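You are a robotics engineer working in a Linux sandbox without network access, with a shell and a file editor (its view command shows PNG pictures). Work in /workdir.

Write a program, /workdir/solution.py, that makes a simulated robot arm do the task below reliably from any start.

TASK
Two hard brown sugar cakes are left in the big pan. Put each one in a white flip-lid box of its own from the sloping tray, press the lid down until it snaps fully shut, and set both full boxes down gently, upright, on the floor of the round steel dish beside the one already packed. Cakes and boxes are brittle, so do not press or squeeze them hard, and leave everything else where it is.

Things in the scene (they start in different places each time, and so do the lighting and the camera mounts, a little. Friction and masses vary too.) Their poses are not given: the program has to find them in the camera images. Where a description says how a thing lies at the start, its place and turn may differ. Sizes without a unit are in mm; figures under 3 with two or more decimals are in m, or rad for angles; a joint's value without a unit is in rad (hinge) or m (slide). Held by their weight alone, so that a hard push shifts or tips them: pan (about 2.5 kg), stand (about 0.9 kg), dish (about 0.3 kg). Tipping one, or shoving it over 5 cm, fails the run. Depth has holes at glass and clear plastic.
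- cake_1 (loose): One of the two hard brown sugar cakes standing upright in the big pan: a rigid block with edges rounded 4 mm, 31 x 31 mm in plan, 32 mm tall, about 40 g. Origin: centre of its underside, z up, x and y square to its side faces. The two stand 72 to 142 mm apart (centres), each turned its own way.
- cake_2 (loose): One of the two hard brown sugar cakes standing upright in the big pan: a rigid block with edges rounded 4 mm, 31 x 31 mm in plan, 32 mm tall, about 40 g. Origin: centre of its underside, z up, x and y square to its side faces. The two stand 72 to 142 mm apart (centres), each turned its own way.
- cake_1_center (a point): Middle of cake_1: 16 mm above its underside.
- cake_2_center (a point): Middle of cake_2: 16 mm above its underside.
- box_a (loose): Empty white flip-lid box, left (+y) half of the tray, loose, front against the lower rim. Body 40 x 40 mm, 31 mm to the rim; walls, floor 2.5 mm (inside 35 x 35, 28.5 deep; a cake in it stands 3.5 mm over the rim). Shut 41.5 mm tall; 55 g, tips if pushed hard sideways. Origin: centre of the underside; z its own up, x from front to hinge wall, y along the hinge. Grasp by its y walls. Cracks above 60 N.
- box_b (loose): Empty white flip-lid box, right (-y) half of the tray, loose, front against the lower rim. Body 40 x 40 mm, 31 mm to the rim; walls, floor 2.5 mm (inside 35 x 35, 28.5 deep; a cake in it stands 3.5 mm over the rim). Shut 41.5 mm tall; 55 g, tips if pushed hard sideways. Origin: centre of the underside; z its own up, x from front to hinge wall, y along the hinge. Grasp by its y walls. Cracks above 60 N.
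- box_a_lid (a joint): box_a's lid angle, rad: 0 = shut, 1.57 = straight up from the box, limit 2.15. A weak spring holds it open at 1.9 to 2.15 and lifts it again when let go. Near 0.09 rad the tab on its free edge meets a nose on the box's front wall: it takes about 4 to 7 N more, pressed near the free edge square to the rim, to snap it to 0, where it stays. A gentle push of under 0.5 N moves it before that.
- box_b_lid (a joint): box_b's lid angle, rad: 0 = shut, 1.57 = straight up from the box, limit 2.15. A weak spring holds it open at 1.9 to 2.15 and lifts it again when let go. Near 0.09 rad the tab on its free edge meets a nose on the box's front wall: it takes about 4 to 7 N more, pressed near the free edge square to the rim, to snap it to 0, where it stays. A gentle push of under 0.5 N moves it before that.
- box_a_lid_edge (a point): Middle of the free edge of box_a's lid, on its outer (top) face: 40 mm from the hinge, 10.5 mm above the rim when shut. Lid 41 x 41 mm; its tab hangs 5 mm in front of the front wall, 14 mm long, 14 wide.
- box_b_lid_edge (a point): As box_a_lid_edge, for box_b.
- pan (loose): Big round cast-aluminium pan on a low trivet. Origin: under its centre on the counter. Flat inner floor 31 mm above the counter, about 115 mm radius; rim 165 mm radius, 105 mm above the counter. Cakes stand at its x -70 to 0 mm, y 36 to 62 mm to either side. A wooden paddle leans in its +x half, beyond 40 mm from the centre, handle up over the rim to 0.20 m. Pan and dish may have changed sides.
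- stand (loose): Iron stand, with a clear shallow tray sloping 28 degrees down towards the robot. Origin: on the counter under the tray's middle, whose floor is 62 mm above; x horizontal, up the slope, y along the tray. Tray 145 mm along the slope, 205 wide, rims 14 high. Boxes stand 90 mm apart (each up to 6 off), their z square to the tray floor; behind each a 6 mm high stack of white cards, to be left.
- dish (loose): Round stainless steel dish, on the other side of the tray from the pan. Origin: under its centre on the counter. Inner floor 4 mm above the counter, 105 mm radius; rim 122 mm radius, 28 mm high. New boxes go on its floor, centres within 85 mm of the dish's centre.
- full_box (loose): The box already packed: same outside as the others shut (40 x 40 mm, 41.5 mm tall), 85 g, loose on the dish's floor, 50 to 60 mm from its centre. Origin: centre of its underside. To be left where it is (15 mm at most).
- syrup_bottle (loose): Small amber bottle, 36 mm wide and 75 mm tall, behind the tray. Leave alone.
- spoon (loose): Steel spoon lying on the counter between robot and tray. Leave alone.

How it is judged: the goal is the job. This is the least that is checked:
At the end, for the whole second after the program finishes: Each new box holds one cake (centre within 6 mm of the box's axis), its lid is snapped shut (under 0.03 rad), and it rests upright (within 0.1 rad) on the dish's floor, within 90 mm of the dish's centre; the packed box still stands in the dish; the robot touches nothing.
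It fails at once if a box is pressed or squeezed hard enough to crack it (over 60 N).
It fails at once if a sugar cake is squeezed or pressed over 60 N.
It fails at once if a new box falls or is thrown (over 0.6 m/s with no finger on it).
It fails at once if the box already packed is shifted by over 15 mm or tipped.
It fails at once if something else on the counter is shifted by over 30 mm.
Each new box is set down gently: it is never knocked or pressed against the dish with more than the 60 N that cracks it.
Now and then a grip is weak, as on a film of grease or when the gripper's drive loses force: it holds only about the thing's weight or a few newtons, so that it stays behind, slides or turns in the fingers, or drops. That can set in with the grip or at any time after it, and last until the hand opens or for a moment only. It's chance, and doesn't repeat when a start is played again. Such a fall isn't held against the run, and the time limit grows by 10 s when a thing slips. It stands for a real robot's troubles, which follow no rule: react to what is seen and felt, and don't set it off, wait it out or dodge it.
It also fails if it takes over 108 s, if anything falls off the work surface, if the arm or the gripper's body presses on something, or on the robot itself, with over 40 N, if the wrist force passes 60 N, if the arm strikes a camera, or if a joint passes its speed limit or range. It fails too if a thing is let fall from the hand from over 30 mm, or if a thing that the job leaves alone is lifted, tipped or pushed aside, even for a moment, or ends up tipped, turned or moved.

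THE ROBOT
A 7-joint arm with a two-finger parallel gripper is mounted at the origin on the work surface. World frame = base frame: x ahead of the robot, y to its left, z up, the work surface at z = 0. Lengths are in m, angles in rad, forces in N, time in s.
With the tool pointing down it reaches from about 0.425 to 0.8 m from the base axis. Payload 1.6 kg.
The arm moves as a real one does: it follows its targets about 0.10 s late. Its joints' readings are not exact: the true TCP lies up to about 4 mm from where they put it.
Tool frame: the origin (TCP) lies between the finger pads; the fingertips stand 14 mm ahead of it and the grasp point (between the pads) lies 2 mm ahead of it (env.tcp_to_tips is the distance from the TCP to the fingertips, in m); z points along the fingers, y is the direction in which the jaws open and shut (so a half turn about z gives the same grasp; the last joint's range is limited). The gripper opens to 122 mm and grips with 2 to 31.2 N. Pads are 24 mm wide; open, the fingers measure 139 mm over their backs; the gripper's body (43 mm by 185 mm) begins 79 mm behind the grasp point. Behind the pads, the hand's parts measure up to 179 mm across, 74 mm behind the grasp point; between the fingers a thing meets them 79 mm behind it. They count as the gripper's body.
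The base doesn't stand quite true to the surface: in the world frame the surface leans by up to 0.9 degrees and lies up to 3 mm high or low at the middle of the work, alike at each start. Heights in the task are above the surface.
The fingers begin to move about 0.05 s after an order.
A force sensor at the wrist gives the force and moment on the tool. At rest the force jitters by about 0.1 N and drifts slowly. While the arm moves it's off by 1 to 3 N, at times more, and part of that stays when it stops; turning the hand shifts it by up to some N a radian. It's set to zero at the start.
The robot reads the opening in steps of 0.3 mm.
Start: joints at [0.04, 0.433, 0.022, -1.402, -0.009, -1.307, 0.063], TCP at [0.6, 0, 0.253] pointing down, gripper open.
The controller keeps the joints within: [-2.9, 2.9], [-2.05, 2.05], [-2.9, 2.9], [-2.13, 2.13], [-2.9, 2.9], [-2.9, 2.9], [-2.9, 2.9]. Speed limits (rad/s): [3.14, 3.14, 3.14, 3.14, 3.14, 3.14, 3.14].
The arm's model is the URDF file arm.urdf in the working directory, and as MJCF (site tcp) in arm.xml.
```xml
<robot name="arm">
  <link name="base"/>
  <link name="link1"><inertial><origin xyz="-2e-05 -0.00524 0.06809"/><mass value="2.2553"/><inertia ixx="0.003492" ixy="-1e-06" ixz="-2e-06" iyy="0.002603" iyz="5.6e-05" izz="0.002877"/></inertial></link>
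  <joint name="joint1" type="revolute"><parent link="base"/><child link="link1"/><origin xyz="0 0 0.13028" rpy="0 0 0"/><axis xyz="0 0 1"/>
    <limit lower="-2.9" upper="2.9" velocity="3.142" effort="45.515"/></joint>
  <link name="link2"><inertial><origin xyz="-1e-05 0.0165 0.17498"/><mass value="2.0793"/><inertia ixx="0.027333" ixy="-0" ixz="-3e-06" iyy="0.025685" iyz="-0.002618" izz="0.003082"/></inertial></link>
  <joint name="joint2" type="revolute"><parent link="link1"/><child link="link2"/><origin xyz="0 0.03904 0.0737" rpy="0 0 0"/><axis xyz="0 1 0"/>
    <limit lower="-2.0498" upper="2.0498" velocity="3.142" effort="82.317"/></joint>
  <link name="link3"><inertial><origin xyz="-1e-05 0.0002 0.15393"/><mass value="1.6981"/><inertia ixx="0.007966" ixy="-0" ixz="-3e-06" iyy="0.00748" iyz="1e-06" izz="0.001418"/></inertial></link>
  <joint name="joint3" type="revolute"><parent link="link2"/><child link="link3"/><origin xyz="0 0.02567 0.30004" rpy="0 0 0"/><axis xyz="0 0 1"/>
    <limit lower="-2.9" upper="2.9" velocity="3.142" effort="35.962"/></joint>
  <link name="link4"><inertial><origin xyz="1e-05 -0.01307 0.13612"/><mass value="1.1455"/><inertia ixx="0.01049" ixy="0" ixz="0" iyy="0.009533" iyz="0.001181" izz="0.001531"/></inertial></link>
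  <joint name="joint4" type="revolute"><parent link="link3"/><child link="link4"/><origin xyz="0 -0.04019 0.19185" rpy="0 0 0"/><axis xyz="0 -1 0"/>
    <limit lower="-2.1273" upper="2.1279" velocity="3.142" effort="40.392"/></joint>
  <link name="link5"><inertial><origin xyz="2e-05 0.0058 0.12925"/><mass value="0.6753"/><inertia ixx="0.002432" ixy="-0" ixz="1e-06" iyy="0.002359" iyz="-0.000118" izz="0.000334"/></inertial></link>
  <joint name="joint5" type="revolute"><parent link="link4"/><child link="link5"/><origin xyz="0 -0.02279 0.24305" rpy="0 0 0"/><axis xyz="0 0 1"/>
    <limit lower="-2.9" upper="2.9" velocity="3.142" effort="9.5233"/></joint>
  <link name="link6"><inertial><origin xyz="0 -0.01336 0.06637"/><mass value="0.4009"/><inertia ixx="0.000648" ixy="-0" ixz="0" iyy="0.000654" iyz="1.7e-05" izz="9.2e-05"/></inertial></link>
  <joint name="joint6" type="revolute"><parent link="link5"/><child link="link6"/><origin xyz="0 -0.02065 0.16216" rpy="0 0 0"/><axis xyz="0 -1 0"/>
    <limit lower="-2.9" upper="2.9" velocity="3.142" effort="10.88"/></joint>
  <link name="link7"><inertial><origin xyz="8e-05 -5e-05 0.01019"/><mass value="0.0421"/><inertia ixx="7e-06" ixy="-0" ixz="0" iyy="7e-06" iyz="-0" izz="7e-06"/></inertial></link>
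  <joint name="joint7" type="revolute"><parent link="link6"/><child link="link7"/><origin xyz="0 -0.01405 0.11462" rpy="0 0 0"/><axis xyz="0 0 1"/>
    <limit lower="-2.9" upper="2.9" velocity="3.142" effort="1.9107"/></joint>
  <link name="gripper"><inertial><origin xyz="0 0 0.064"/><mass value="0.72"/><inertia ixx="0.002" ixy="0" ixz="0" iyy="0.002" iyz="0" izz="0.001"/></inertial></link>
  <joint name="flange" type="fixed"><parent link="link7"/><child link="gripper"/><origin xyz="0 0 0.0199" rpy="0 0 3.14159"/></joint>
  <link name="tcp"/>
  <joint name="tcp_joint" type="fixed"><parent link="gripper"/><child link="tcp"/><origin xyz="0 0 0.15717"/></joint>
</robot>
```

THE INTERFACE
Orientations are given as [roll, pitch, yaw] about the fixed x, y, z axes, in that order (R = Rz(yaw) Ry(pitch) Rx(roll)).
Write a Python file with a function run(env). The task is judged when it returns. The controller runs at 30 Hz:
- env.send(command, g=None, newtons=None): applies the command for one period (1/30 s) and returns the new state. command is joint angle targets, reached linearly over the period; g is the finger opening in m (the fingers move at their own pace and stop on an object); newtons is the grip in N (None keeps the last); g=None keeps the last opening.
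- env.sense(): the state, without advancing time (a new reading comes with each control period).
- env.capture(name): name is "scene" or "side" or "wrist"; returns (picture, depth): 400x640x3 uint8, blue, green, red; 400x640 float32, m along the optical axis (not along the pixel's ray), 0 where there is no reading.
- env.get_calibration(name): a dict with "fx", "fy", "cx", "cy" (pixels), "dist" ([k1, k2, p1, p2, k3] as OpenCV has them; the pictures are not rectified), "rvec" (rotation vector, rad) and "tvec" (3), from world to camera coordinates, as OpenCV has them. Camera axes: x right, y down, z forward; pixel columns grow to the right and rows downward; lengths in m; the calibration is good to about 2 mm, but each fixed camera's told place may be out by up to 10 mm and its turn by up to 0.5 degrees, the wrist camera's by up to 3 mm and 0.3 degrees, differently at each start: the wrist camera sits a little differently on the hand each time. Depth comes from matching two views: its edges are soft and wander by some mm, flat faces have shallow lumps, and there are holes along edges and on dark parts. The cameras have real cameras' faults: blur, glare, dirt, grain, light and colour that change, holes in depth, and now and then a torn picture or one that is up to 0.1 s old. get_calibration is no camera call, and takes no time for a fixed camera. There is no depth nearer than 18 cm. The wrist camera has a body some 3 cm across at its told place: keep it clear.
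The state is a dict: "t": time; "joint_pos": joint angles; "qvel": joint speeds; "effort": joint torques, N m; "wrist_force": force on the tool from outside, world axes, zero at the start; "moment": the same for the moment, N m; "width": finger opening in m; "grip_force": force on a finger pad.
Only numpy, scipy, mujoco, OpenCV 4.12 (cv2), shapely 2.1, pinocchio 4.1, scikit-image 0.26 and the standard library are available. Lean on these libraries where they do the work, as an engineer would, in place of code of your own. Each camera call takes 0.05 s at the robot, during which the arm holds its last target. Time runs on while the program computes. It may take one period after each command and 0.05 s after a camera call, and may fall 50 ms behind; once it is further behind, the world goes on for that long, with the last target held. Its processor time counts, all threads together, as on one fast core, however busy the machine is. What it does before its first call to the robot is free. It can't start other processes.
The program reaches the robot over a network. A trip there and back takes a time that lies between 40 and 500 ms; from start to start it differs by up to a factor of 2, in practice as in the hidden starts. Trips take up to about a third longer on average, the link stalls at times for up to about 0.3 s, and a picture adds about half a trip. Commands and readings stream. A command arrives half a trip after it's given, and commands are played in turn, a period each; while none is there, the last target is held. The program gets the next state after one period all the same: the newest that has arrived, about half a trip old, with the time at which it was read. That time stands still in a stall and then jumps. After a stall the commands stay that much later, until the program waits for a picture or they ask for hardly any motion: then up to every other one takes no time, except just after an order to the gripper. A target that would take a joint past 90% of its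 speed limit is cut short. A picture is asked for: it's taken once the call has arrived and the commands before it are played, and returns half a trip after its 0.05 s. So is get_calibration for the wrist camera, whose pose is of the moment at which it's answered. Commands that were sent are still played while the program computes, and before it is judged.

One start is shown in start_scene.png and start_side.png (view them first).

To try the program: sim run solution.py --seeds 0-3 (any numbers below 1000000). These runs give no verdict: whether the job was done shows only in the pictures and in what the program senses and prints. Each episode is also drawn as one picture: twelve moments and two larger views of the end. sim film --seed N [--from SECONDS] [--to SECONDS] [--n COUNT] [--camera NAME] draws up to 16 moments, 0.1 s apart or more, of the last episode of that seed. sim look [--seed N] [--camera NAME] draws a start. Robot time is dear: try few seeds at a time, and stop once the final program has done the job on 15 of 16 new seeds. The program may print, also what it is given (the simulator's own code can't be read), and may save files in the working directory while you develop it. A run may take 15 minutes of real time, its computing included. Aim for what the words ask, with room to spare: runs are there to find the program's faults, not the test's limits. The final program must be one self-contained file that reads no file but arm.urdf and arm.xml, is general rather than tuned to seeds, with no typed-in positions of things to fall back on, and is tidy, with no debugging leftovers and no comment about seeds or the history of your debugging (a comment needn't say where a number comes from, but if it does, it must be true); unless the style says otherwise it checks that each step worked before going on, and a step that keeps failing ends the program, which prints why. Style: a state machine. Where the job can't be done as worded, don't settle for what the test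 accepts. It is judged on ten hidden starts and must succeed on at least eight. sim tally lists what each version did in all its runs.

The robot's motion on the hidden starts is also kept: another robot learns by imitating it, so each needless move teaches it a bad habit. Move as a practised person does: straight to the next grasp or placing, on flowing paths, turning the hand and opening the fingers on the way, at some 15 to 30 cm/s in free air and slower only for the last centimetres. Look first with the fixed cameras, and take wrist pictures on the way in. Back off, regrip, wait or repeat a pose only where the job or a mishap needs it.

View /workdir/start_scene.png

View /workdir/start_side.png

```bash
cd /workdir; ls -la; cat arm.xml; sim --help; sim run --help; sim film --help; sim look --help; nproc; python -V
```

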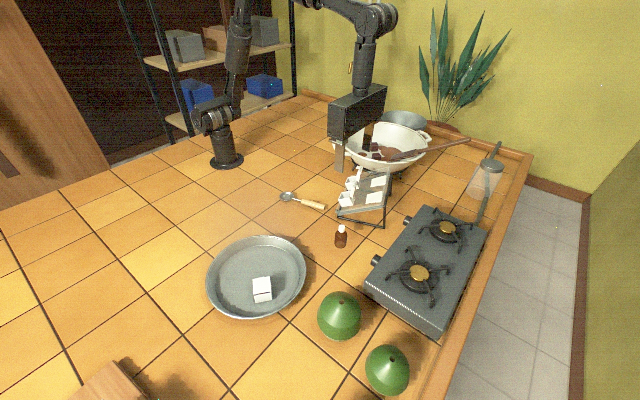

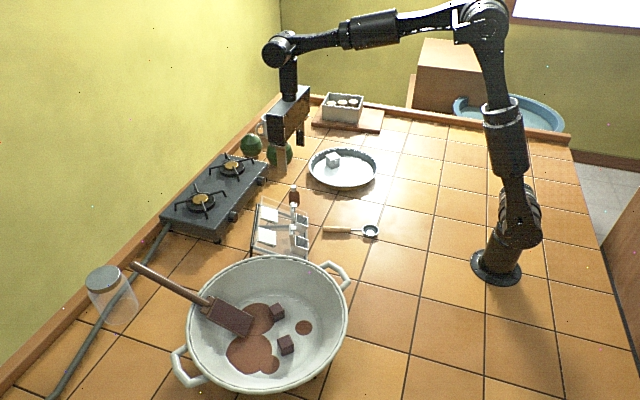

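```text
total 972
drwxr-xr-x  3 agent agent   4096 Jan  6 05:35 .
drwxr-xr-x 23 root  root    4096 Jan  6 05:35 ..
-rw-r--r--  1 agent agent   3451 Jan  1  1970 arm.urdf
-rw-r--r--  1 agent agent   2393 Jan  1  1970 arm.xml
drwxr-xr-x  2 agent agent   4096 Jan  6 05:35 pics
-rw-r--r--  1 agent agent 522270 Jan  1  1970 start_scene.png
-rw-r--r--  1 agent agent 446773 Jan  1  1970 start_side.png
<mujoco model="arm">
  <compiler angle="radian" eulerseq="XYZ"/>
  <worldbody>
    <body name="link1" pos="0 0 0.13028" euler="0 0 0">
      <joint name="joint1" axis="0 0 1" range="-2.9 2.9" armature="0.234"/>
      <inertial pos="-2e-05 -0.00524 0.06809" mass="2.2553" fullinertia="0.003492 0.002603 0.002877 -1e-06 -2e-06 5.6e-05"/>
      <body name="link2" pos="0 0.03904 0.0737" euler="0 0 0">
        <joint name="joint2" axis="0 1 0" range="-2.0498 2.0498" armature="0.406"/>
        <inertial pos="-1e-05 0.0165 0.17498" mass="2.0793" fullinertia="0.027333 0.025685 0.003082 -0 -3e-06 -0.002618"/>
        <body name="link3" pos="0 0.02567 0.30004" euler="0 0 0">
          <joint name="joint3" axis="0 0 1" range="-2.9 2.9" armature="0.0949"/>
          <inertial pos="-1e-05 0.0002 0.15393" mass="1.6981" fullinertia="0.007966 0.00748 0.001418 -0 -3e-06 1e-06"/>
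          <body name="link4" pos="0 -0.04019 0.19185" euler="0 0 0">
            <joint name="joint4" axis="0 -1 0" range="-2.1273 2.1279" armature="0.101"/>
            <inertial pos="1e-05 -0.01307 0.13612" mass="1.1455" fullinertia="0.01049 0.009533 0.001531 0 0 0.001181"/>
            <body name="link5" pos="0 -0.02279 0.24305" euler="0 0 0">
              <joint name="joint5" axis="0 0 1" range="-2.9 2.9" armature="0.0191"/>
              <inertial pos="2e-05 0.0058 0.12925" mass="0.6753" fullinertia="0.002432 0.002359 0.000334 -0 1e-06 -0.000118"/>
              <body name="link6" pos="0 -0.02065 0.16216" euler="0 0 0">
                <joint name="joint6" axis="0 -1 0" range="-2.9 2.9" armature="0.0193"/>
                <inertial pos="0 -0.01336 0.06637" mass="0.4009" fullinertia="0.000648 0.000654 9.2e-05 -0 0 1.7e-05"/>
                <body name="link7" pos="0 -0.01405 0.11462" euler="0 0 0">
                  <joint name="joint7" axis="0 0 1" range="-2.9 2.9" armature="0.00217"/>
                  <inertial pos="8e-05 -5e-05 0.01019" mass="0.0421" fullinertia="7e-06 7e-06 7e-06 -0 0 -0"/>
                  <body name="gripper" pos="0 0 0.0199" euler="0 0 3.14159">
                    <inertial pos="0 0 0.064" mass="0.72" diaginertia="0.002 0.002 0.001"/>
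                    <site name="tcp" pos="0 0 0.15717"/>
                  </body>
                </body>
              </body>
            </body>
          </body>
        </body>
      </body>
    </body>
  </worldbody>
</mujoco>usage: sim [-h] {run,look,film,tally} ...

positional arguments:
  {run,look,film,tally}

options:
  -h, --help            show this help message and exit
usage: sim run [-h] [--seeds SEEDS] [--film] program

positional arguments:
  program

options:
  -h, --help     show this help message and exit
  --seeds SEEDS
  --film
usage: sim film [-h] [--seed SEED] [--from START] [--to STOP] [--n N]
                [--camera CAMERA]

options:
  -h, --help       show this help message and exit
  --seed SEED
  --from START
  --to STOP
  --n N
  --camera CAMERA
usage: sim look [-h] [--seed SEED] [--camera CAMERA]

options:
  -h, --help       show this help message and exit
  --seed SEED
  --camera CAMERA
4
Python 3.13.15
```

```bash
cd /workdir; mkdir -p data; cat > grab.py <<'E'
import numpy as np, pickle, time, os
def run(env):
    out={}
    print([a for a in dir(env) if not a.startswith('_')], env.tcp_to_tips)
    s=env.sense(); print(s)
    for n in ['scene','side','wrist']:
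        im,d=env.capture(n); c=env.get_calibration(n); out[n]=(im,d,c); print(n,c,env.sense()['t'])
    out['s']=env.sense()
    pickle.dump(out,open('data/g_%d.pkl'%(time.time()*1000),'wb'))
E
time sim run grab.py --seeds 0-5; ls data pics; sim look --seed 0 --camera wrist
```

```text
seed 0: ran (2.38 s)
  peaks (forces smoothed over 0.04 s; joint_speed as a share of its limit): {'wrist_N': 0.05, 'joint_speed': 0.0}
  printed:
    ['PlanningError', 'capture', 'get_calibration', 'send', 'sense', 'tcp_to_tips'] 0.014
    {'t': 0.0, 'joint_pos': array([ 0.03680124,  0.43311952,  0.02577966, -1.4020529 , -0.00386861,
           -1.30422435,  0.06379713]), 'qvel': array([-0.00225315, -0.00223365, -0.00173717,  0.00126506, -0.00106647,
            0.00136112, -0.00225297]), 'effort': array([-1.45412177e-01, -2.59976612e+01, -1.06205192e+00,  1.06837631e+01,
           -3.83662281e-01, -2.66667925e-01,  4.90990512e-03]), 'wrist_force': array([0., 0., 0.]), 'moment': array([-0.00229176, -0.0014824 , -0.00344717]), 'grip_force': 0.0, 'width': 0.121801}
    scene {'fx': 273.99999999999994, 'fy': 273.99999999999994, 'cx': 319.5, 'cy': 199.5, 'dist': array([-0.0076,  0.0103,  0.    ,  0.    ,  0.    ]), 'rvec': array([ 2.18396045,  0.71830267, -0.3185071 ]), 'tvec': array([-0.40775436, -0.13330598,  1.12630688])} 0.2167
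    side {'fx': 391.65, 'fy': 391.16, 'cx': 327.07, 'cy': 201.83, 'dist': array([-0.05285,  0.06207,  0.00023,  0.00036, -0.02104]), 'rvec': array([ 0.46772902, -2.67297622,  1.28303274]), 'tvec': array([0.48490216, 0.19004121, 1.05116175])} 0.5167
    wrist {'fx': 606.6, 'fy': 606.6, 'cx': 328.2, 'cy': 203.1, 'dist': array([0.0331, 0.    , 0.    , 0.    , 0.    ]), 'rvec': array([-2.08645496,  2.09094185,  0.27670653]), 'tvec': array([-0.01647632,  0.5485577 ,  0.54646219])} 1.0
seed 1: ran (2.19 s)
  peaks (forces smoothed over 0.04 s; joint_speed as a share of its limit): {'wrist_N': 0.05, 'joint_speed': 0.0}
  printed:
    ['PlanningError', 'capture', 'get_calibration', 'send', 'sense', 'tcp_to_tips'] 0.014
    {'t': 0.0, 'joint_pos': array([ 0.03680724,  0.43312502,  0.02577129, -1.40205887, -0.00386692,
           -1.3042085 ,  0.06378528]), 'qvel': array([-0.00209613, -0.00183489,  0.0003114 ,  0.00219396, -0.00093168,
            0.00054608, -0.00194534]), 'effort': array([-1.44695767e-01, -2.59923305e+01, -1.05948923e+00,  1.06901088e+01,
           -3.78913696e-01, -2.64620535e-01,  4.82643956e-03]), 'wrist_force': array([0., 0., 0.]), 'moment': array([ 0.0034017 , -0.00778294,  0.00230266]), 'grip_force': 0.0, 'width': 0.121801}
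    scene {'fx': 273.99999999999994, 'fy': 273.99999999999994, 'cx': 319.5, 'cy': 199.5, 'dist': array([-0.0076,  0.0103,  0.    ,  0.    ,  0.    ]), 'rvec': array([ 2.1390481 ,  0.68922501, -0.31569941]), 'tvec': array([-0.41958836, -0.12076043,  1.11378549])} 0.175
    side {'fx': 391.65, 'fy': 391.16, 'cx': 327.07, 'cy': 201.83, 'dist': array([-0.05285,  0.06207,  0.00023,  0.00036, -0.02104]), 'rvec': array([ 0.40260273, -2.67482082,  1.26623381]), 'tvec': array([0.49273222, 0.1653296 , 1.07383828])} 0.3833
    wrist {'fx': 606.6, 'fy': 606.6, 'cx': 328.2, 'cy': 203.1, 'dist': array([0.0331, 0.    , 0.    , 0.    , 0.    ]), 'rvec': array([-2.08642188,  2.09096397,  0.27668932]), 'tvec': array([-0.01648644,  0.54855642,  0.54646604])} 0.8083
seed 2: ran (2.28 s)
  peaks (forces smoothed over 0.04 s; joint_speed as a share of its limit): {'wrist_N': 0.05, 'joint_speed': 0.0}
  printed:
    ['PlanningError', 'capture', 'get_calibration', 'send', 'sense', 'tcp_to_tips'] 0.014
    {'t': 0.0, 'joint_pos': array([ 0.03681531,  0.43312522,  0.02577515, -1.40205346, -0.00387344,
           -1.30420368,  0.06378927]), 'qvel': array([-5.10062107e-04, -1.40647690e-03, -2.04440060e-04,  4.82270187e-04,
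           -1.06423495e-03, -1.79250933e-06, -2.27725525e-03]), 'effort': array([-1.45508346e-01, -2.59972235e+01, -1.06745649e+00,  1.06837050e+01,
           -3.82201859e-01, -2.66306133e-01, -8.56168224e-04]), 'wrist_force': array([0., 0., 0.]), 'moment': array([ 0.00085671,  0.0044695 , -0.00243426]), 'grip_force': 0.0, 'width': 0.121801}
    scene {'fx': 273.99999999999994, 'fy': 273.99999999999994, 'cx': 319.5, 'cy': 199.5, 'dist': array([-0.0076,  0.0103,  0.    ,  0.    ,  0.    ]), 'rvec': array([ 2.18716238,  0.72249091, -0.3444538 ]), 'tvec': array([-0.40599873, -0.14724158,  1.12524708])} 0.2583
    side {'fx': 391.65, 'fy': 391.16, 'cx': 327.07, 'cy': 201.83, 'dist': array([-0.05285,  0.06207,  0.00023,  0.00036, -0.02104]), 'rvec': array([ 0.4567098 , -2.66680664,  1.26364136]), 'tvec': array([0.50427355, 0.19244169, 1.08563031])} 0.5083
    wrist {'fx': 606.6, 'fy': 606.6, 'cx': 328.2, 'cy': 203.1, 'dist': array([0.0331, 0.    , 0.    , 0.    , 0.    ]), 'rvec': array([-2.08634519,  2.0910105 ,  0.27664782]), 'tvec': array([-0.01651243,  0.54855012,  0.54647184])} 0.9167
seed 3: ran (2.18 s)
  peaks (forces smoothed over 0.04 s; joint_speed as a share of its limit): {'wrist_N': 0.05, 'joint_speed': 0.0}
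  printed:
    ['PlanningError', 'capture', 'get_calibration', 'send', 'sense', 'tcp_to_tips'] 0.014
    {'t': 0.0, 'joint_pos': array([ 0.0368095 ,  0.43312415,  0.02576916, -1.40205414, -0.00385885,
           -1.30421165,  0.06379116]), 'qvel': array([-0.00107054, -0.00119456, -0.00105981,  0.00073227, -0.00158444,
           -0.00092228, -0.00241728]), 'effort': array([-1.40096222e-01, -2.59949471e+01, -1.06467335e+00,  1.06788366e+01,
           -3.82340449e-01, -2.63212019e-01,  5.93899459e-03]), 'wrist_force': array([0., 0., 0.]), 'moment': array([-0.00226398, -0.00314734, -0.00481284]), 'grip_force': 0.0, 'width': 0.121801}
    scene {'fx': 273.99999999999994, 'fy': 273.99999999999994, 'cx': 319.5, 'cy': 199.5, 'dist': array([-0.0076,  0.0103,  0.    ,  0.    ,  0.    ]), 'rvec': array([ 2.18135637,  0.72711824, -0.33084317]), 'tvec': array([-0.4058629 , -0.15522546,  1.13220623])} 0.1833
    side {'fx': 391.65, 'fy': 391.16, 'cx': 327.07, 'cy': 201.83, 'dist': array([-0.05285,  0.06207,  0.00023,  0.00036, -0.02104]), 'rvec': array([ 0.4412062 , -2.64760548,  1.32576721]), 'tvec': array([0.47313555, 0.20196062, 1.07371469])} 0.4083
    wrist {'fx': 606.6, 'fy': 606.6, 'cx': 328.2, 'cy': 203.1, 'dist': array([0.0331, 0.    , 0.    , 0.    , 0.    ]), 'rvec': array([-2.08645238,  2.09094452,  0.27670514]), 'tvec': array([-0.01647827,  0.54855573,  0.54646372])} 0.8167
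seed 4: ran (2.47 s)
  peaks (forces smoothed over 0.04 s; joint_speed as a share of its limit): {'wrist_N': 0.05, 'joint_speed': 0.0}
  printed:
    ['PlanningError', 'capture', 'get_calibration', 'send', 'sense', 'tcp_to_tips'] 0.014
    {'t': 0.0, 'joint_pos': array([ 0.03680865,  0.43312527,  0.02577346, -1.40204933, -0.00386567,
           -1.30421206,  0.06377815]), 'qvel': array([-0.00148985, -0.00226578, -0.00134086,  0.0015183 , -0.00117263,
           -0.00048404, -0.00242006]), 'effort': array([-1.43595306e-01, -2.60015377e+01, -1.06662139e+00,  1.06846826e+01,
           -3.84765484e-01, -2.59288280e-01, -2.14754721e-03]), 'wrist_force': array([0., 0., 0.]), 'moment': array([ 0.00893944, -0.00642068,  0.00959994]), 'grip_force': 0.0, 'width': 0.121801}
    scene {'fx': 273.99999999999994, 'fy': 273.99999999999994, 'cx': 319.5, 'cy': 199.5, 'dist': array([-0.0076,  0.0103,  0.    ,  0.    ,  0.    ]), 'rvec': array([ 2.15049548,  0.73299562, -0.35642228]), 'tvec': array([-0.39746223, -0.10792991,  1.12916018])} 0.2417
    side {'fx': 391.65, 'fy': 391.16, 'cx': 327.07, 'cy': 201.83, 'dist': array([-0.05285,  0.06207,  0.00023,  0.00036, -0.02104]), 'rvec': array([ 0.40086059, -2.70933707,  1.25952533]), 'tvec': array([0.47061532, 0.18182591, 1.07391696])} 0.6
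    wrist {'fx': 606.6, 'fy': 606.6, 'cx': 328.2, 'cy': 203.1, 'dist': array([0.0331, 0.    , 0.    , 0.    , 0.    ]), 'rvec': array([-2.08637016,  2.09099553,  0.27665992]), 'tvec': array([-0.01650206,  0.54855701,  0.54646776])} 1.075
seed 5: ran (2.32 s)
  peaks (forces smoothed over 0.04 s; joint_speed as a share of its limit): {'wrist_N': 0.05, 'joint_speed': 0.0}
  printed:
    ['PlanningError', 'capture', 'get_calibration', 'send', 'sense', 'tcp_to_tips'] 0.014
    {'t': 0.0, 'joint_pos': array([ 0.03680995,  0.43311891,  0.0257719 , -1.40206328, -0.00386453,
           -1.3042196 ,  0.06377634]), 'qvel': array([-0.00170606, -0.00274076, -0.0005214 ,  0.00124833, -0.00111115,
           -0.00162319, -0.00304261]), 'effort': array([-1.41371854e-01, -2.60028325e+01, -1.06173565e+00,  1.06763829e+01,
           -3.85727434e-01, -2.67630022e-01,  7.08531280e-03]), 'wrist_force': array([0., 0., 0.]), 'moment': array([-0.00075549,  0.0020222 ,  0.0032416 ]), 'grip_force': 0.0, 'width': 0.121801}
    scene {'fx': 273.99999999999994, 'fy': 273.99999999999994, 'cx': 319.5, 'cy': 199.5, 'dist': array([-0.0076,  0.0103,  0.    ,  0.    ,  0.    ]), 'rvec': array([ 2.16515009,  0.70975274, -0.30637566]), 'tvec': array([-0.42355997, -0.13484995,  1.1226691 ])} 0.1167
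    side {'fx': 391.65, 'fy': 391.16, 'cx': 327.07, 'cy': 201.83, 'dist': array([-0.05285,  0.06207,  0.00023,  0.00036, -0.02104]), 'rvec': array([ 0.4067875 , -2.65362811,  1.27823643]), 'tvec': array([0.48692498, 0.18566336, 1.07209231])} 0.5417
    wrist {'fx': 606.6, 'fy': 606.6, 'cx': 328.2, 'cy': 203.1, 'dist': array([0.0331, 0.    , 0.    , 0.    , 0.    ]), 'rvec': array([-2.08635293,  2.09100504,  0.2766542 ]), 'tvec': array([-0.01650836,  0.54854991,  0.54646952])} 0.9417
6 run
data:
g_1799216749655.pkl
g_1799216749747.pkl
g_1799216749872.pkl
g_1799216750665.pkl
g_1799216754790.pkl
g_1799216754820.pkl

pics:
picture: /workdir/pics/look_1.png

real	0m11.179s
user	0m0.028s
sys	0m0.004s
```

```bash
cd /workdir; cat > v.py <<'E'
import pickle,glob,cv2,numpy as np
fs=sorted(glob.glob('data/g_*'))
D=[pickle.load(open(f,'rb')) for f in fs]
for n in ['scene','side','wrist']:
    ims=[d[n][0] for d in D]
    cv2.imwrite(f'pics/all_{n}.png',np.vstack([np.hstack(ims[i:i+2]) for i in (0,2,4)]))
d=D[0]
rows=[]
for n,(a,b) in zip(['scene','side','wrist'],[(0.5,1.6),(0.5,1.6),(.2,.45)]):
    z=d[n][1]; c=cv2.applyColorMap(np.clip((z-a)/(b-a)*255,0,255).astype('u1'),cv2.COLORMAP_TURBO); c[z==0]=0
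    rows.append(np.hstack([d[n][0],c]))
    R=cv2.Rodrigues(d[n][2]['rvec'])[0]; print(n,-R.T@d[n][2]['tvec'],R)
cv2.imwrite('pics/depth.png',np.vstack(rows))
E
python v.py; ls pics
```

View /workdir/pics/all_wrist.png

View /workdir/pics/all_side.png

View /workdir/pics/all_scene.png

View /workdir/pics/depth.png

```text
scene [ 0.8993574  -0.52878276  0.61826826] [[ 0.80094522  0.59872778  0.0034351 ]
 [ 0.39074979 -0.51835946 -0.76066949]
 [-0.45365334  0.61059686 -0.64913028]]
side [0.20737315 0.85224324 0.80510025] [[-9.45877234e-01 -3.24524260e-01 -5.12239063e-04]
 [-1.93996142e-01  5.66696357e-01 -8.00762596e-01]
 [ 2.60157173e-01 -7.57323737e-01 -5.98981638e-01]]
wrist [ 0.66880889 -0.02154298  0.38992062] [[-0.00312949 -0.99996608 -0.00761938]
 [-0.96752687  0.00110198  0.25276577]
 [-0.2527488   0.00816298 -0.9674975 ]]
all_scene.png
all_side.png
all_wrist.png
depth.png
look_1.png
```

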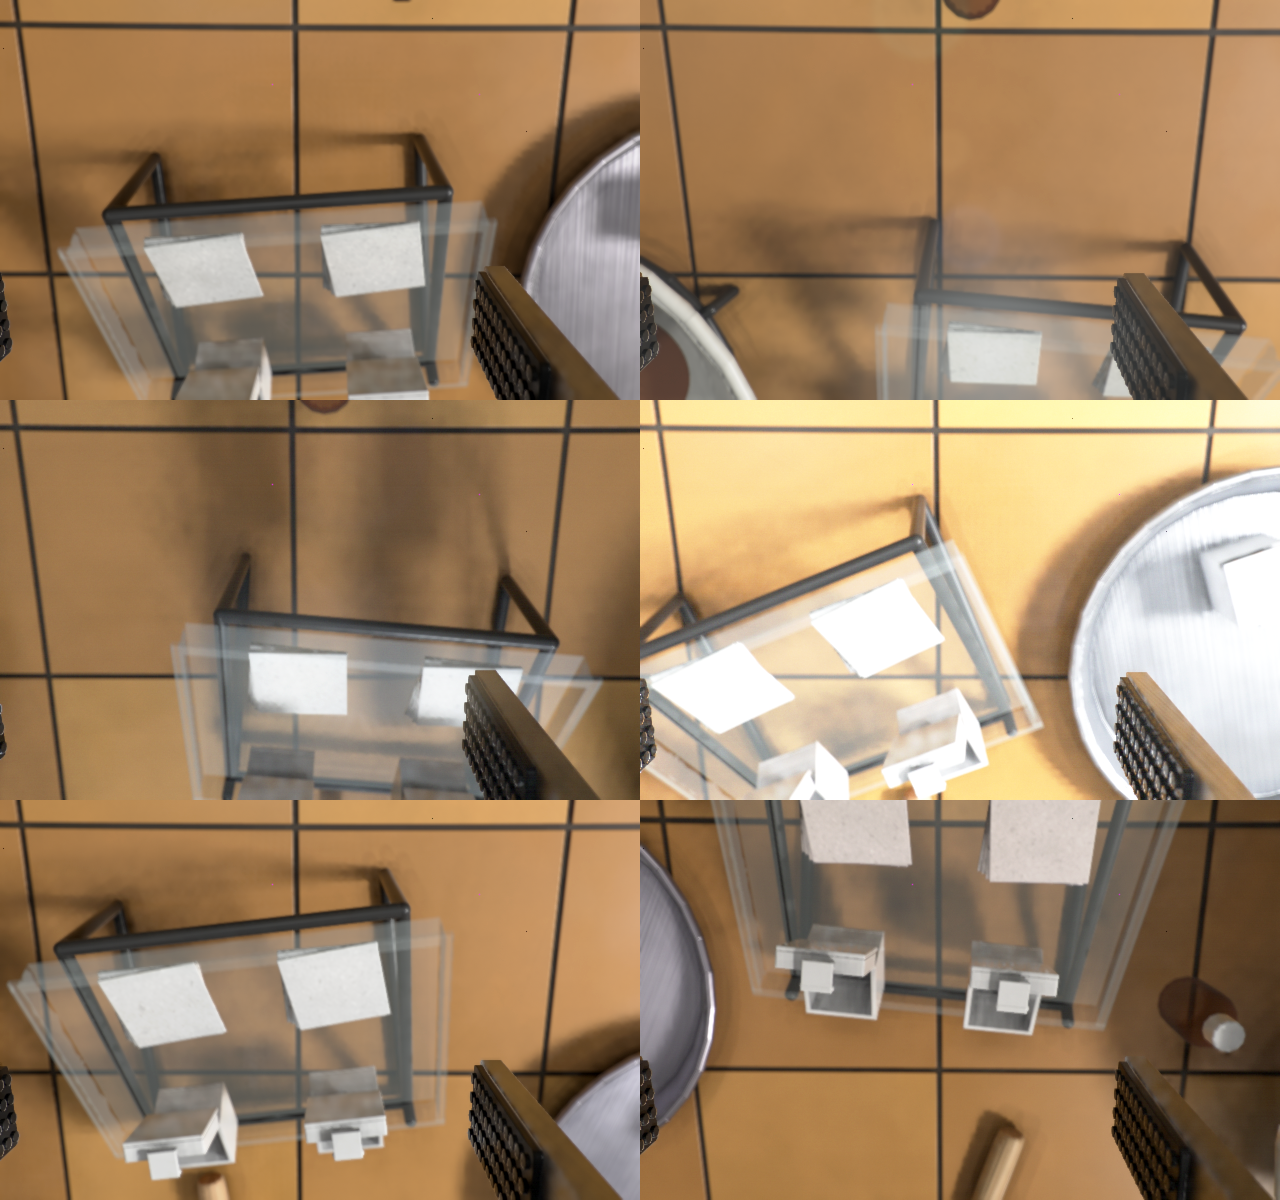

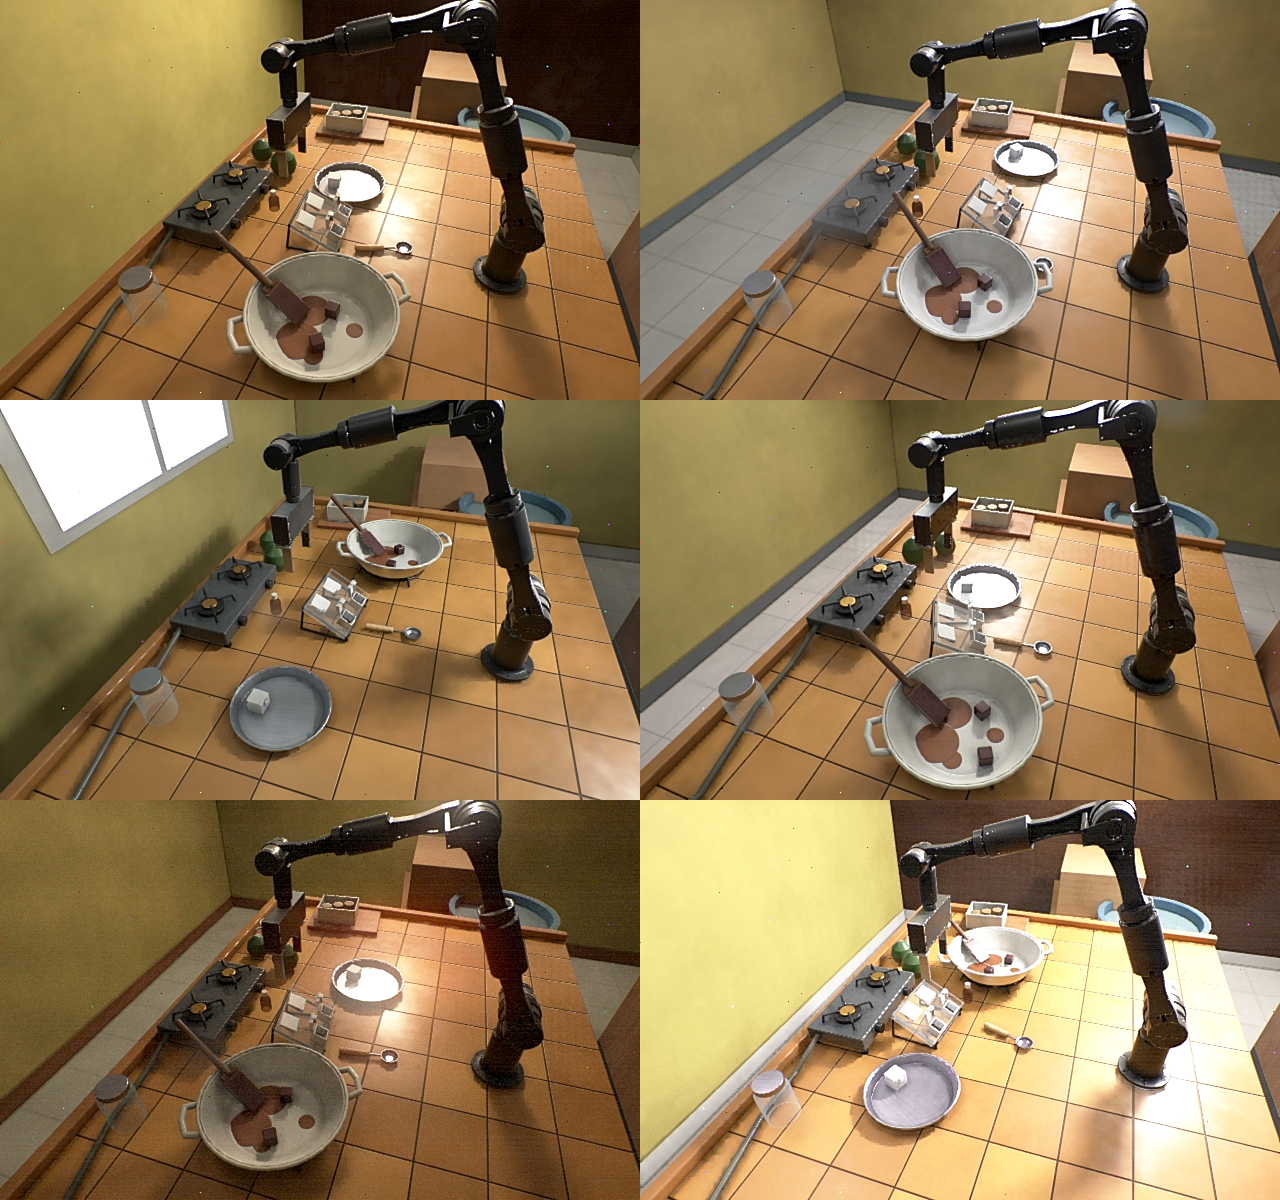

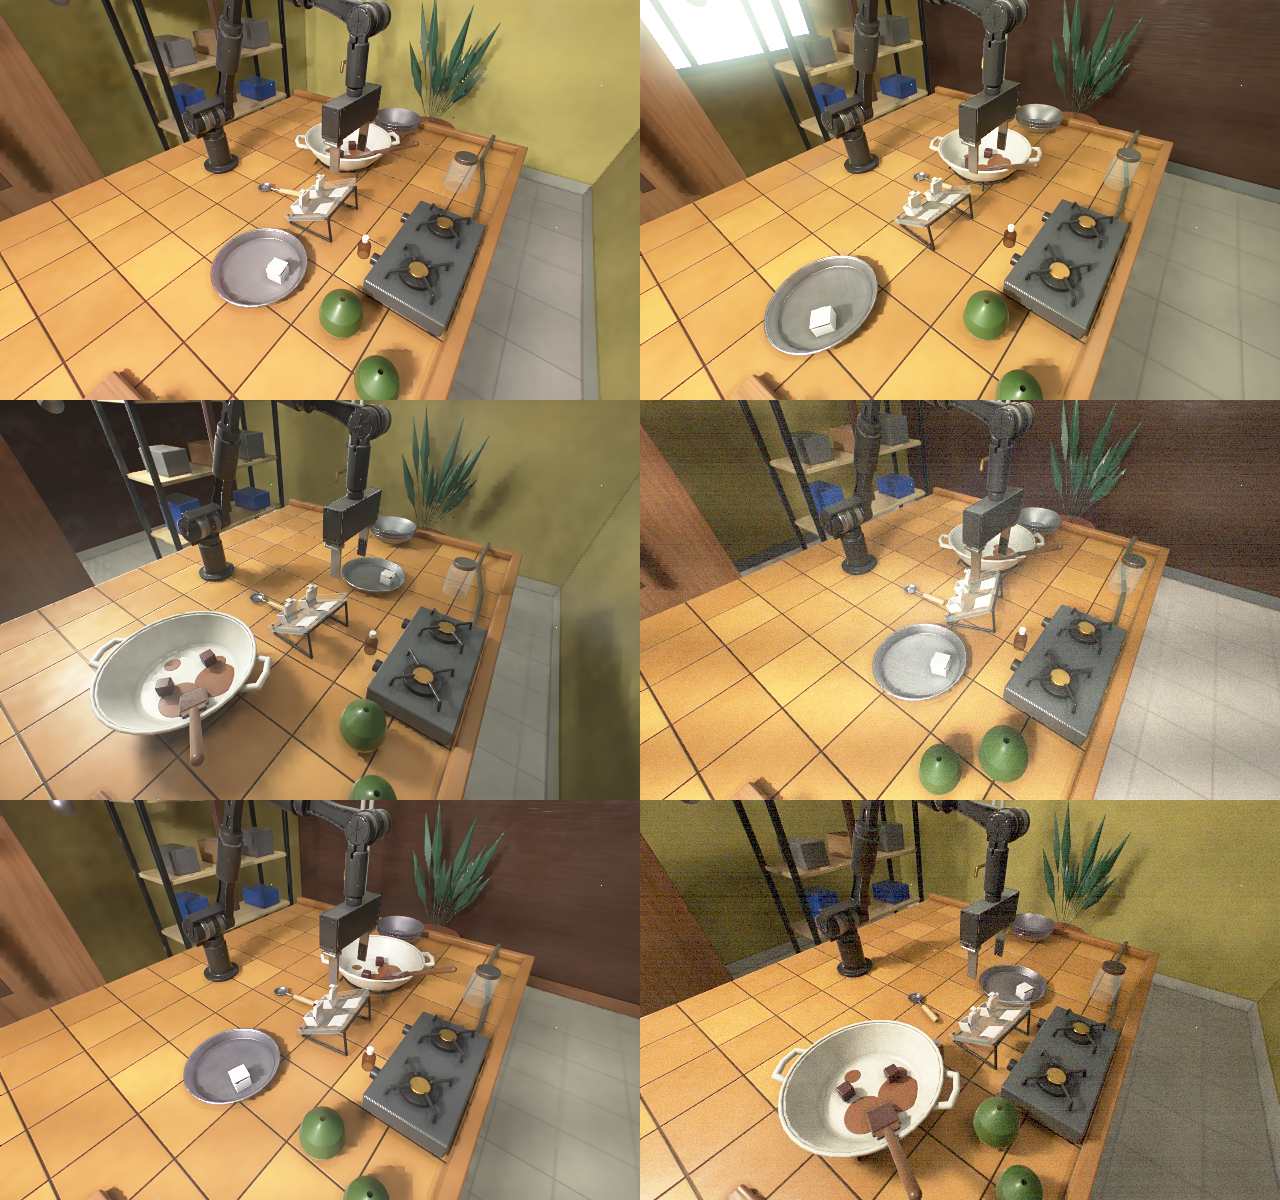

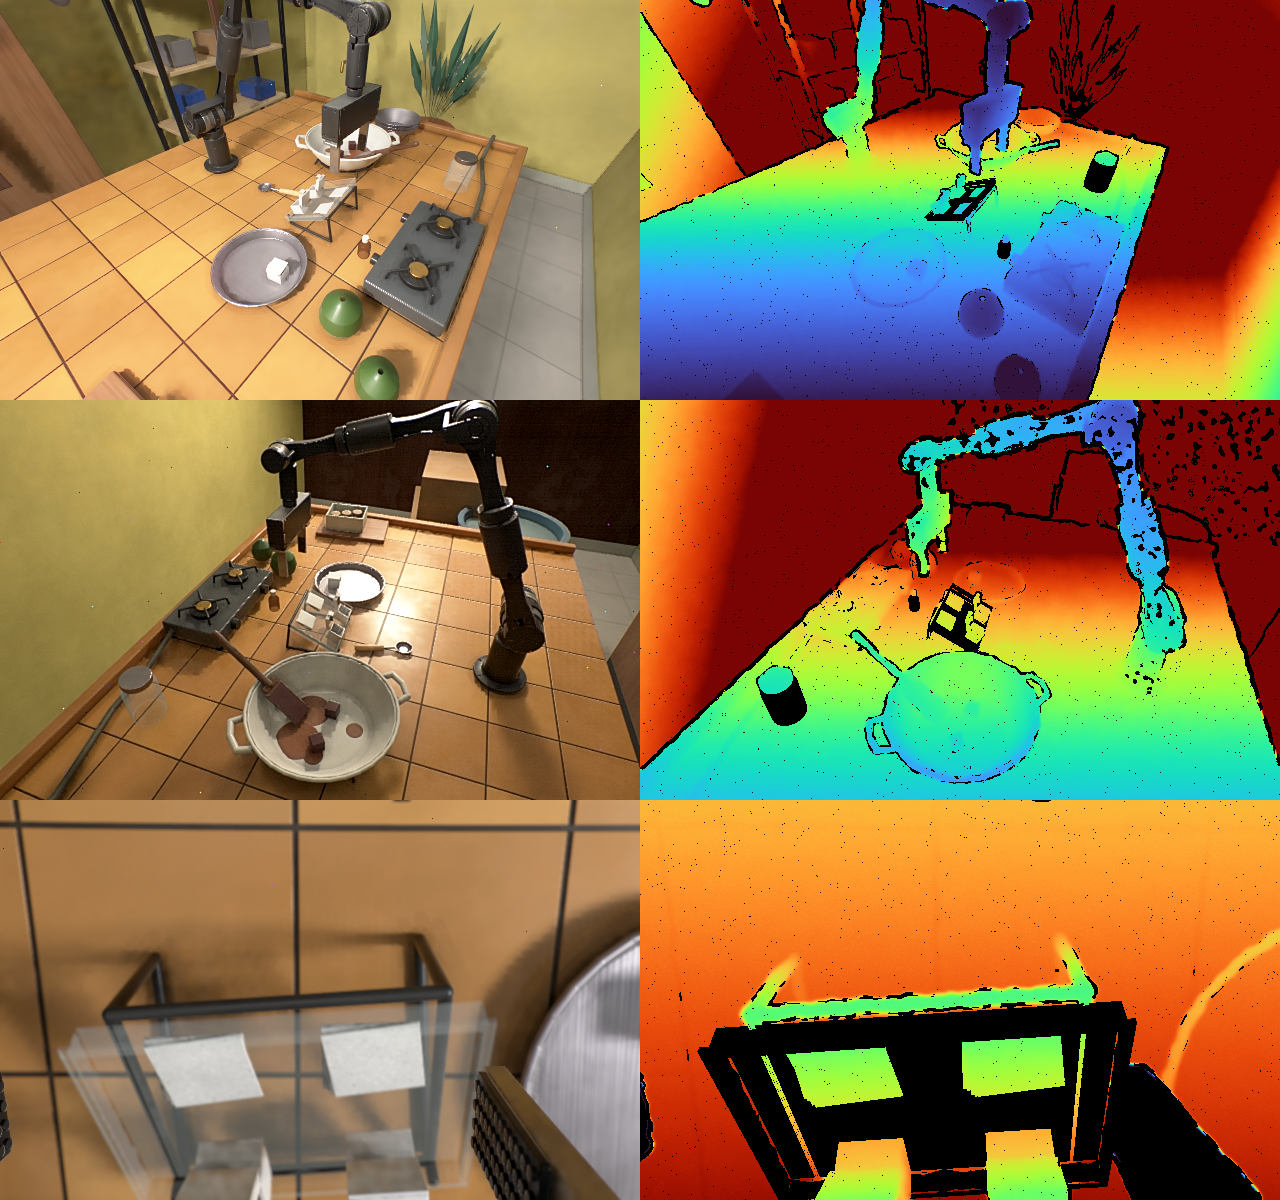

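```bash
cd /workdir; sed -i 's/print(\[a.*//; s/; print(s)//; s/; print(n,c,env.sense()\[.t.\])//' grab.py; sim run grab.py --seeds 6-19 | tail -1
cat > v2.py <<'E'
import pickle,glob,cv2,numpy as np
fs=sorted(glob.glob('data/g_*'))
def cloud(im,d,c):
    K=np.array([[c['fx'],0,c['cx']],[0,c['fy'],c['cy']],[0,0,1]])
    uv=np.mgrid[0:400,0:640][::-1].reshape(2,-1).T.astype('f4')
    r=cv2.undistortPoints(uv[:,None],K,c['dist'])[:,0]; r=np.c_[r,np.ones(len(r))]
    R=cv2.Rodrigues(c['rvec'])[0]
    P=(r*d.reshape(-1,1)-c['tvec'])@R
    ok=d.ravel()>0
    return P[ok],im.reshape(-1,3)[ok]
T=[]
for f in fs:
    D=pickle.load(open(f,'rb')); H=np.zeros((220,400))-.01
    for n in ['scene','side','wrist']:
        P,C=cloud(*D[n])
        m=(P[:,0]>.25)&(P[:,0]<.9)&(abs(P[:,1])<.59)&(P[:,2]<.22); P=P[m]
        Q=P[abs(P[:,2])<.03]
        for t in (.02,.008,.004,.003):
            A=np.c_[Q[:,0]-.55,Q[:,1],np.ones(len(Q))]; k=np.linalg.lstsq(A,Q[:,2],rcond=None)[0]; r=Q[:,2]-A@k; Q=Q[abs(r)<t]
        print(n,np.round(k*1000,1),round(r.std()*1000,2),end=' | ')
        if n=='wrist':continue
        P[:,2]-=np.c_[P[:,0]-.55,P[:,1],np.ones(len(P))]@k
        np.maximum.at(H,(((.9-P[:,0])/.003).astype(int),((.6-P[:,1])/.003).astype(int)),P[:,2])
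    print()
    c=cv2.applyColorMap(np.clip((H+.01)/.15*255,0,255).astype('u1'),cv2.COLORMAP_TURBO);T.append(c)
cv2.imwrite('pics/h.png',np.vstack([np.hstack(T[i:i+4]) for i in range(0,20,4)]))
E
python v2.py
```

View /workdir/pics/h.png

```text
14 run
scene [11.  -2.1 -6.3] 1.59 | side [12.  -8.6  5.8] 1.91 | wrist [4.8 1.9 1.9] 1.29 | 
scene [ 7.6  7.8 -1.6] 1.69 | side [16.   2.6 -7.3] 1.85 | wrist [14.4  2.  -0. ] 0.91 | 
scene [ 9.8  5.6 -3.8] 1.46 | side [ 5.6 -1.3 -5.7] 1.88 | wrist [12.7  5.3  1. ] 0.9 | 
scene [ 2.8  6.9 13.6] 1.59 | side [ -3.1   5.  -11.8] 1.85 | wrist [5.9 1.6 2.2] 1.53 | 
scene [4.  1.6 3.2] 1.6 | side [  5.7   3.9 -13.9] 1.89 | wrist [10.6  4.1 -2. ] 1.12 | 
scene [ 6.3 -2.8 -0.4] 1.54 | side [12.2  3.8  0.4] 1.87 | wrist [18.2  6.9 -0.5] 1.25 | 
scene [12.2  7.6  5.9] 1.52 | side [  4.5   6.5 -15. ] 1.91 | wrist [13.7  6.8  1.4] 1.38 | 
scene [3.9 3.6 2. ] 1.48 | side [10.4  0.3 -1. ] 1.88 | wrist [10.3  4.5 -0.2] 1.11 | 
scene [12.8  1.2  0.3] 1.6 | side [16.2 -0.8  1.9] 1.88 | wrist [12.   8.3  2.2] 1.21 | 
scene [13.9 -6.2 -6.6] 1.71 | side [ 7.4 -5.1 -2.5] 1.88 | wrist [13.3  1.7  0.7] 0.91 | 
scene [13.9  3.6  1.3] 1.72 | side [ 6.8  5.3 -3.3] 1.86 | wrist [14.1  7.  -1.2] 0.94 | 
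scene [ 3.3 -1.9 -3.6] 1.71 | side [9.1 1.2 3.9] 1.87 | wrist [13.1 -0.1 -1.7] 0.93 | 
scene [ 15.6  -3.8 -10.3] 1.54 | side [ 6.4 -0.8  5.5] 1.95 | wrist [13.4  6.6 -0. ] 0.91 | 
scene [13.5 -0.6 -4.1] 1.54 | side [ 2.5  1.1 -0.1] 1.91 | wrist [17.1  2.1  1.8] 1.0 | 
scene [9.9 8.8 2.4] 1.51 | side [12.3 -2.2 -3.6] 1.92 | wrist [15.1  6.5 -0.3] 0.93 | 
scene [ 9.7  6.7 -4.8] 1.59 | side [ 5.5 -1.  -4.2] 1.86 | wrist [7.9 5.8 2.3] 0.99 | 
scene [ 8.9  6.6 -8.8] 1.53 | side [15.2 -0.3  3.3] 1.92 | wrist [12.5  2.8  3. ] 0.91 | 
scene [10.6  0.2 -1.6] 1.67 | side [10.6 -4.2  5.5] 1.85 | wrist [14.5  2.2  0.9] 0.93 | 
scene [4.7 1.1 0.1] 1.49 | side [10.4  0.8  1.6] 1.91 | wrist [17.5  4.3 -0.6] 0.93 | 
scene [ 7.8  3.2 -3. ] 1.57 | side [ 9.8  6.8 -2.2] 1.93 | wrist [9.9 5.7 1.8] 1.17 |
```

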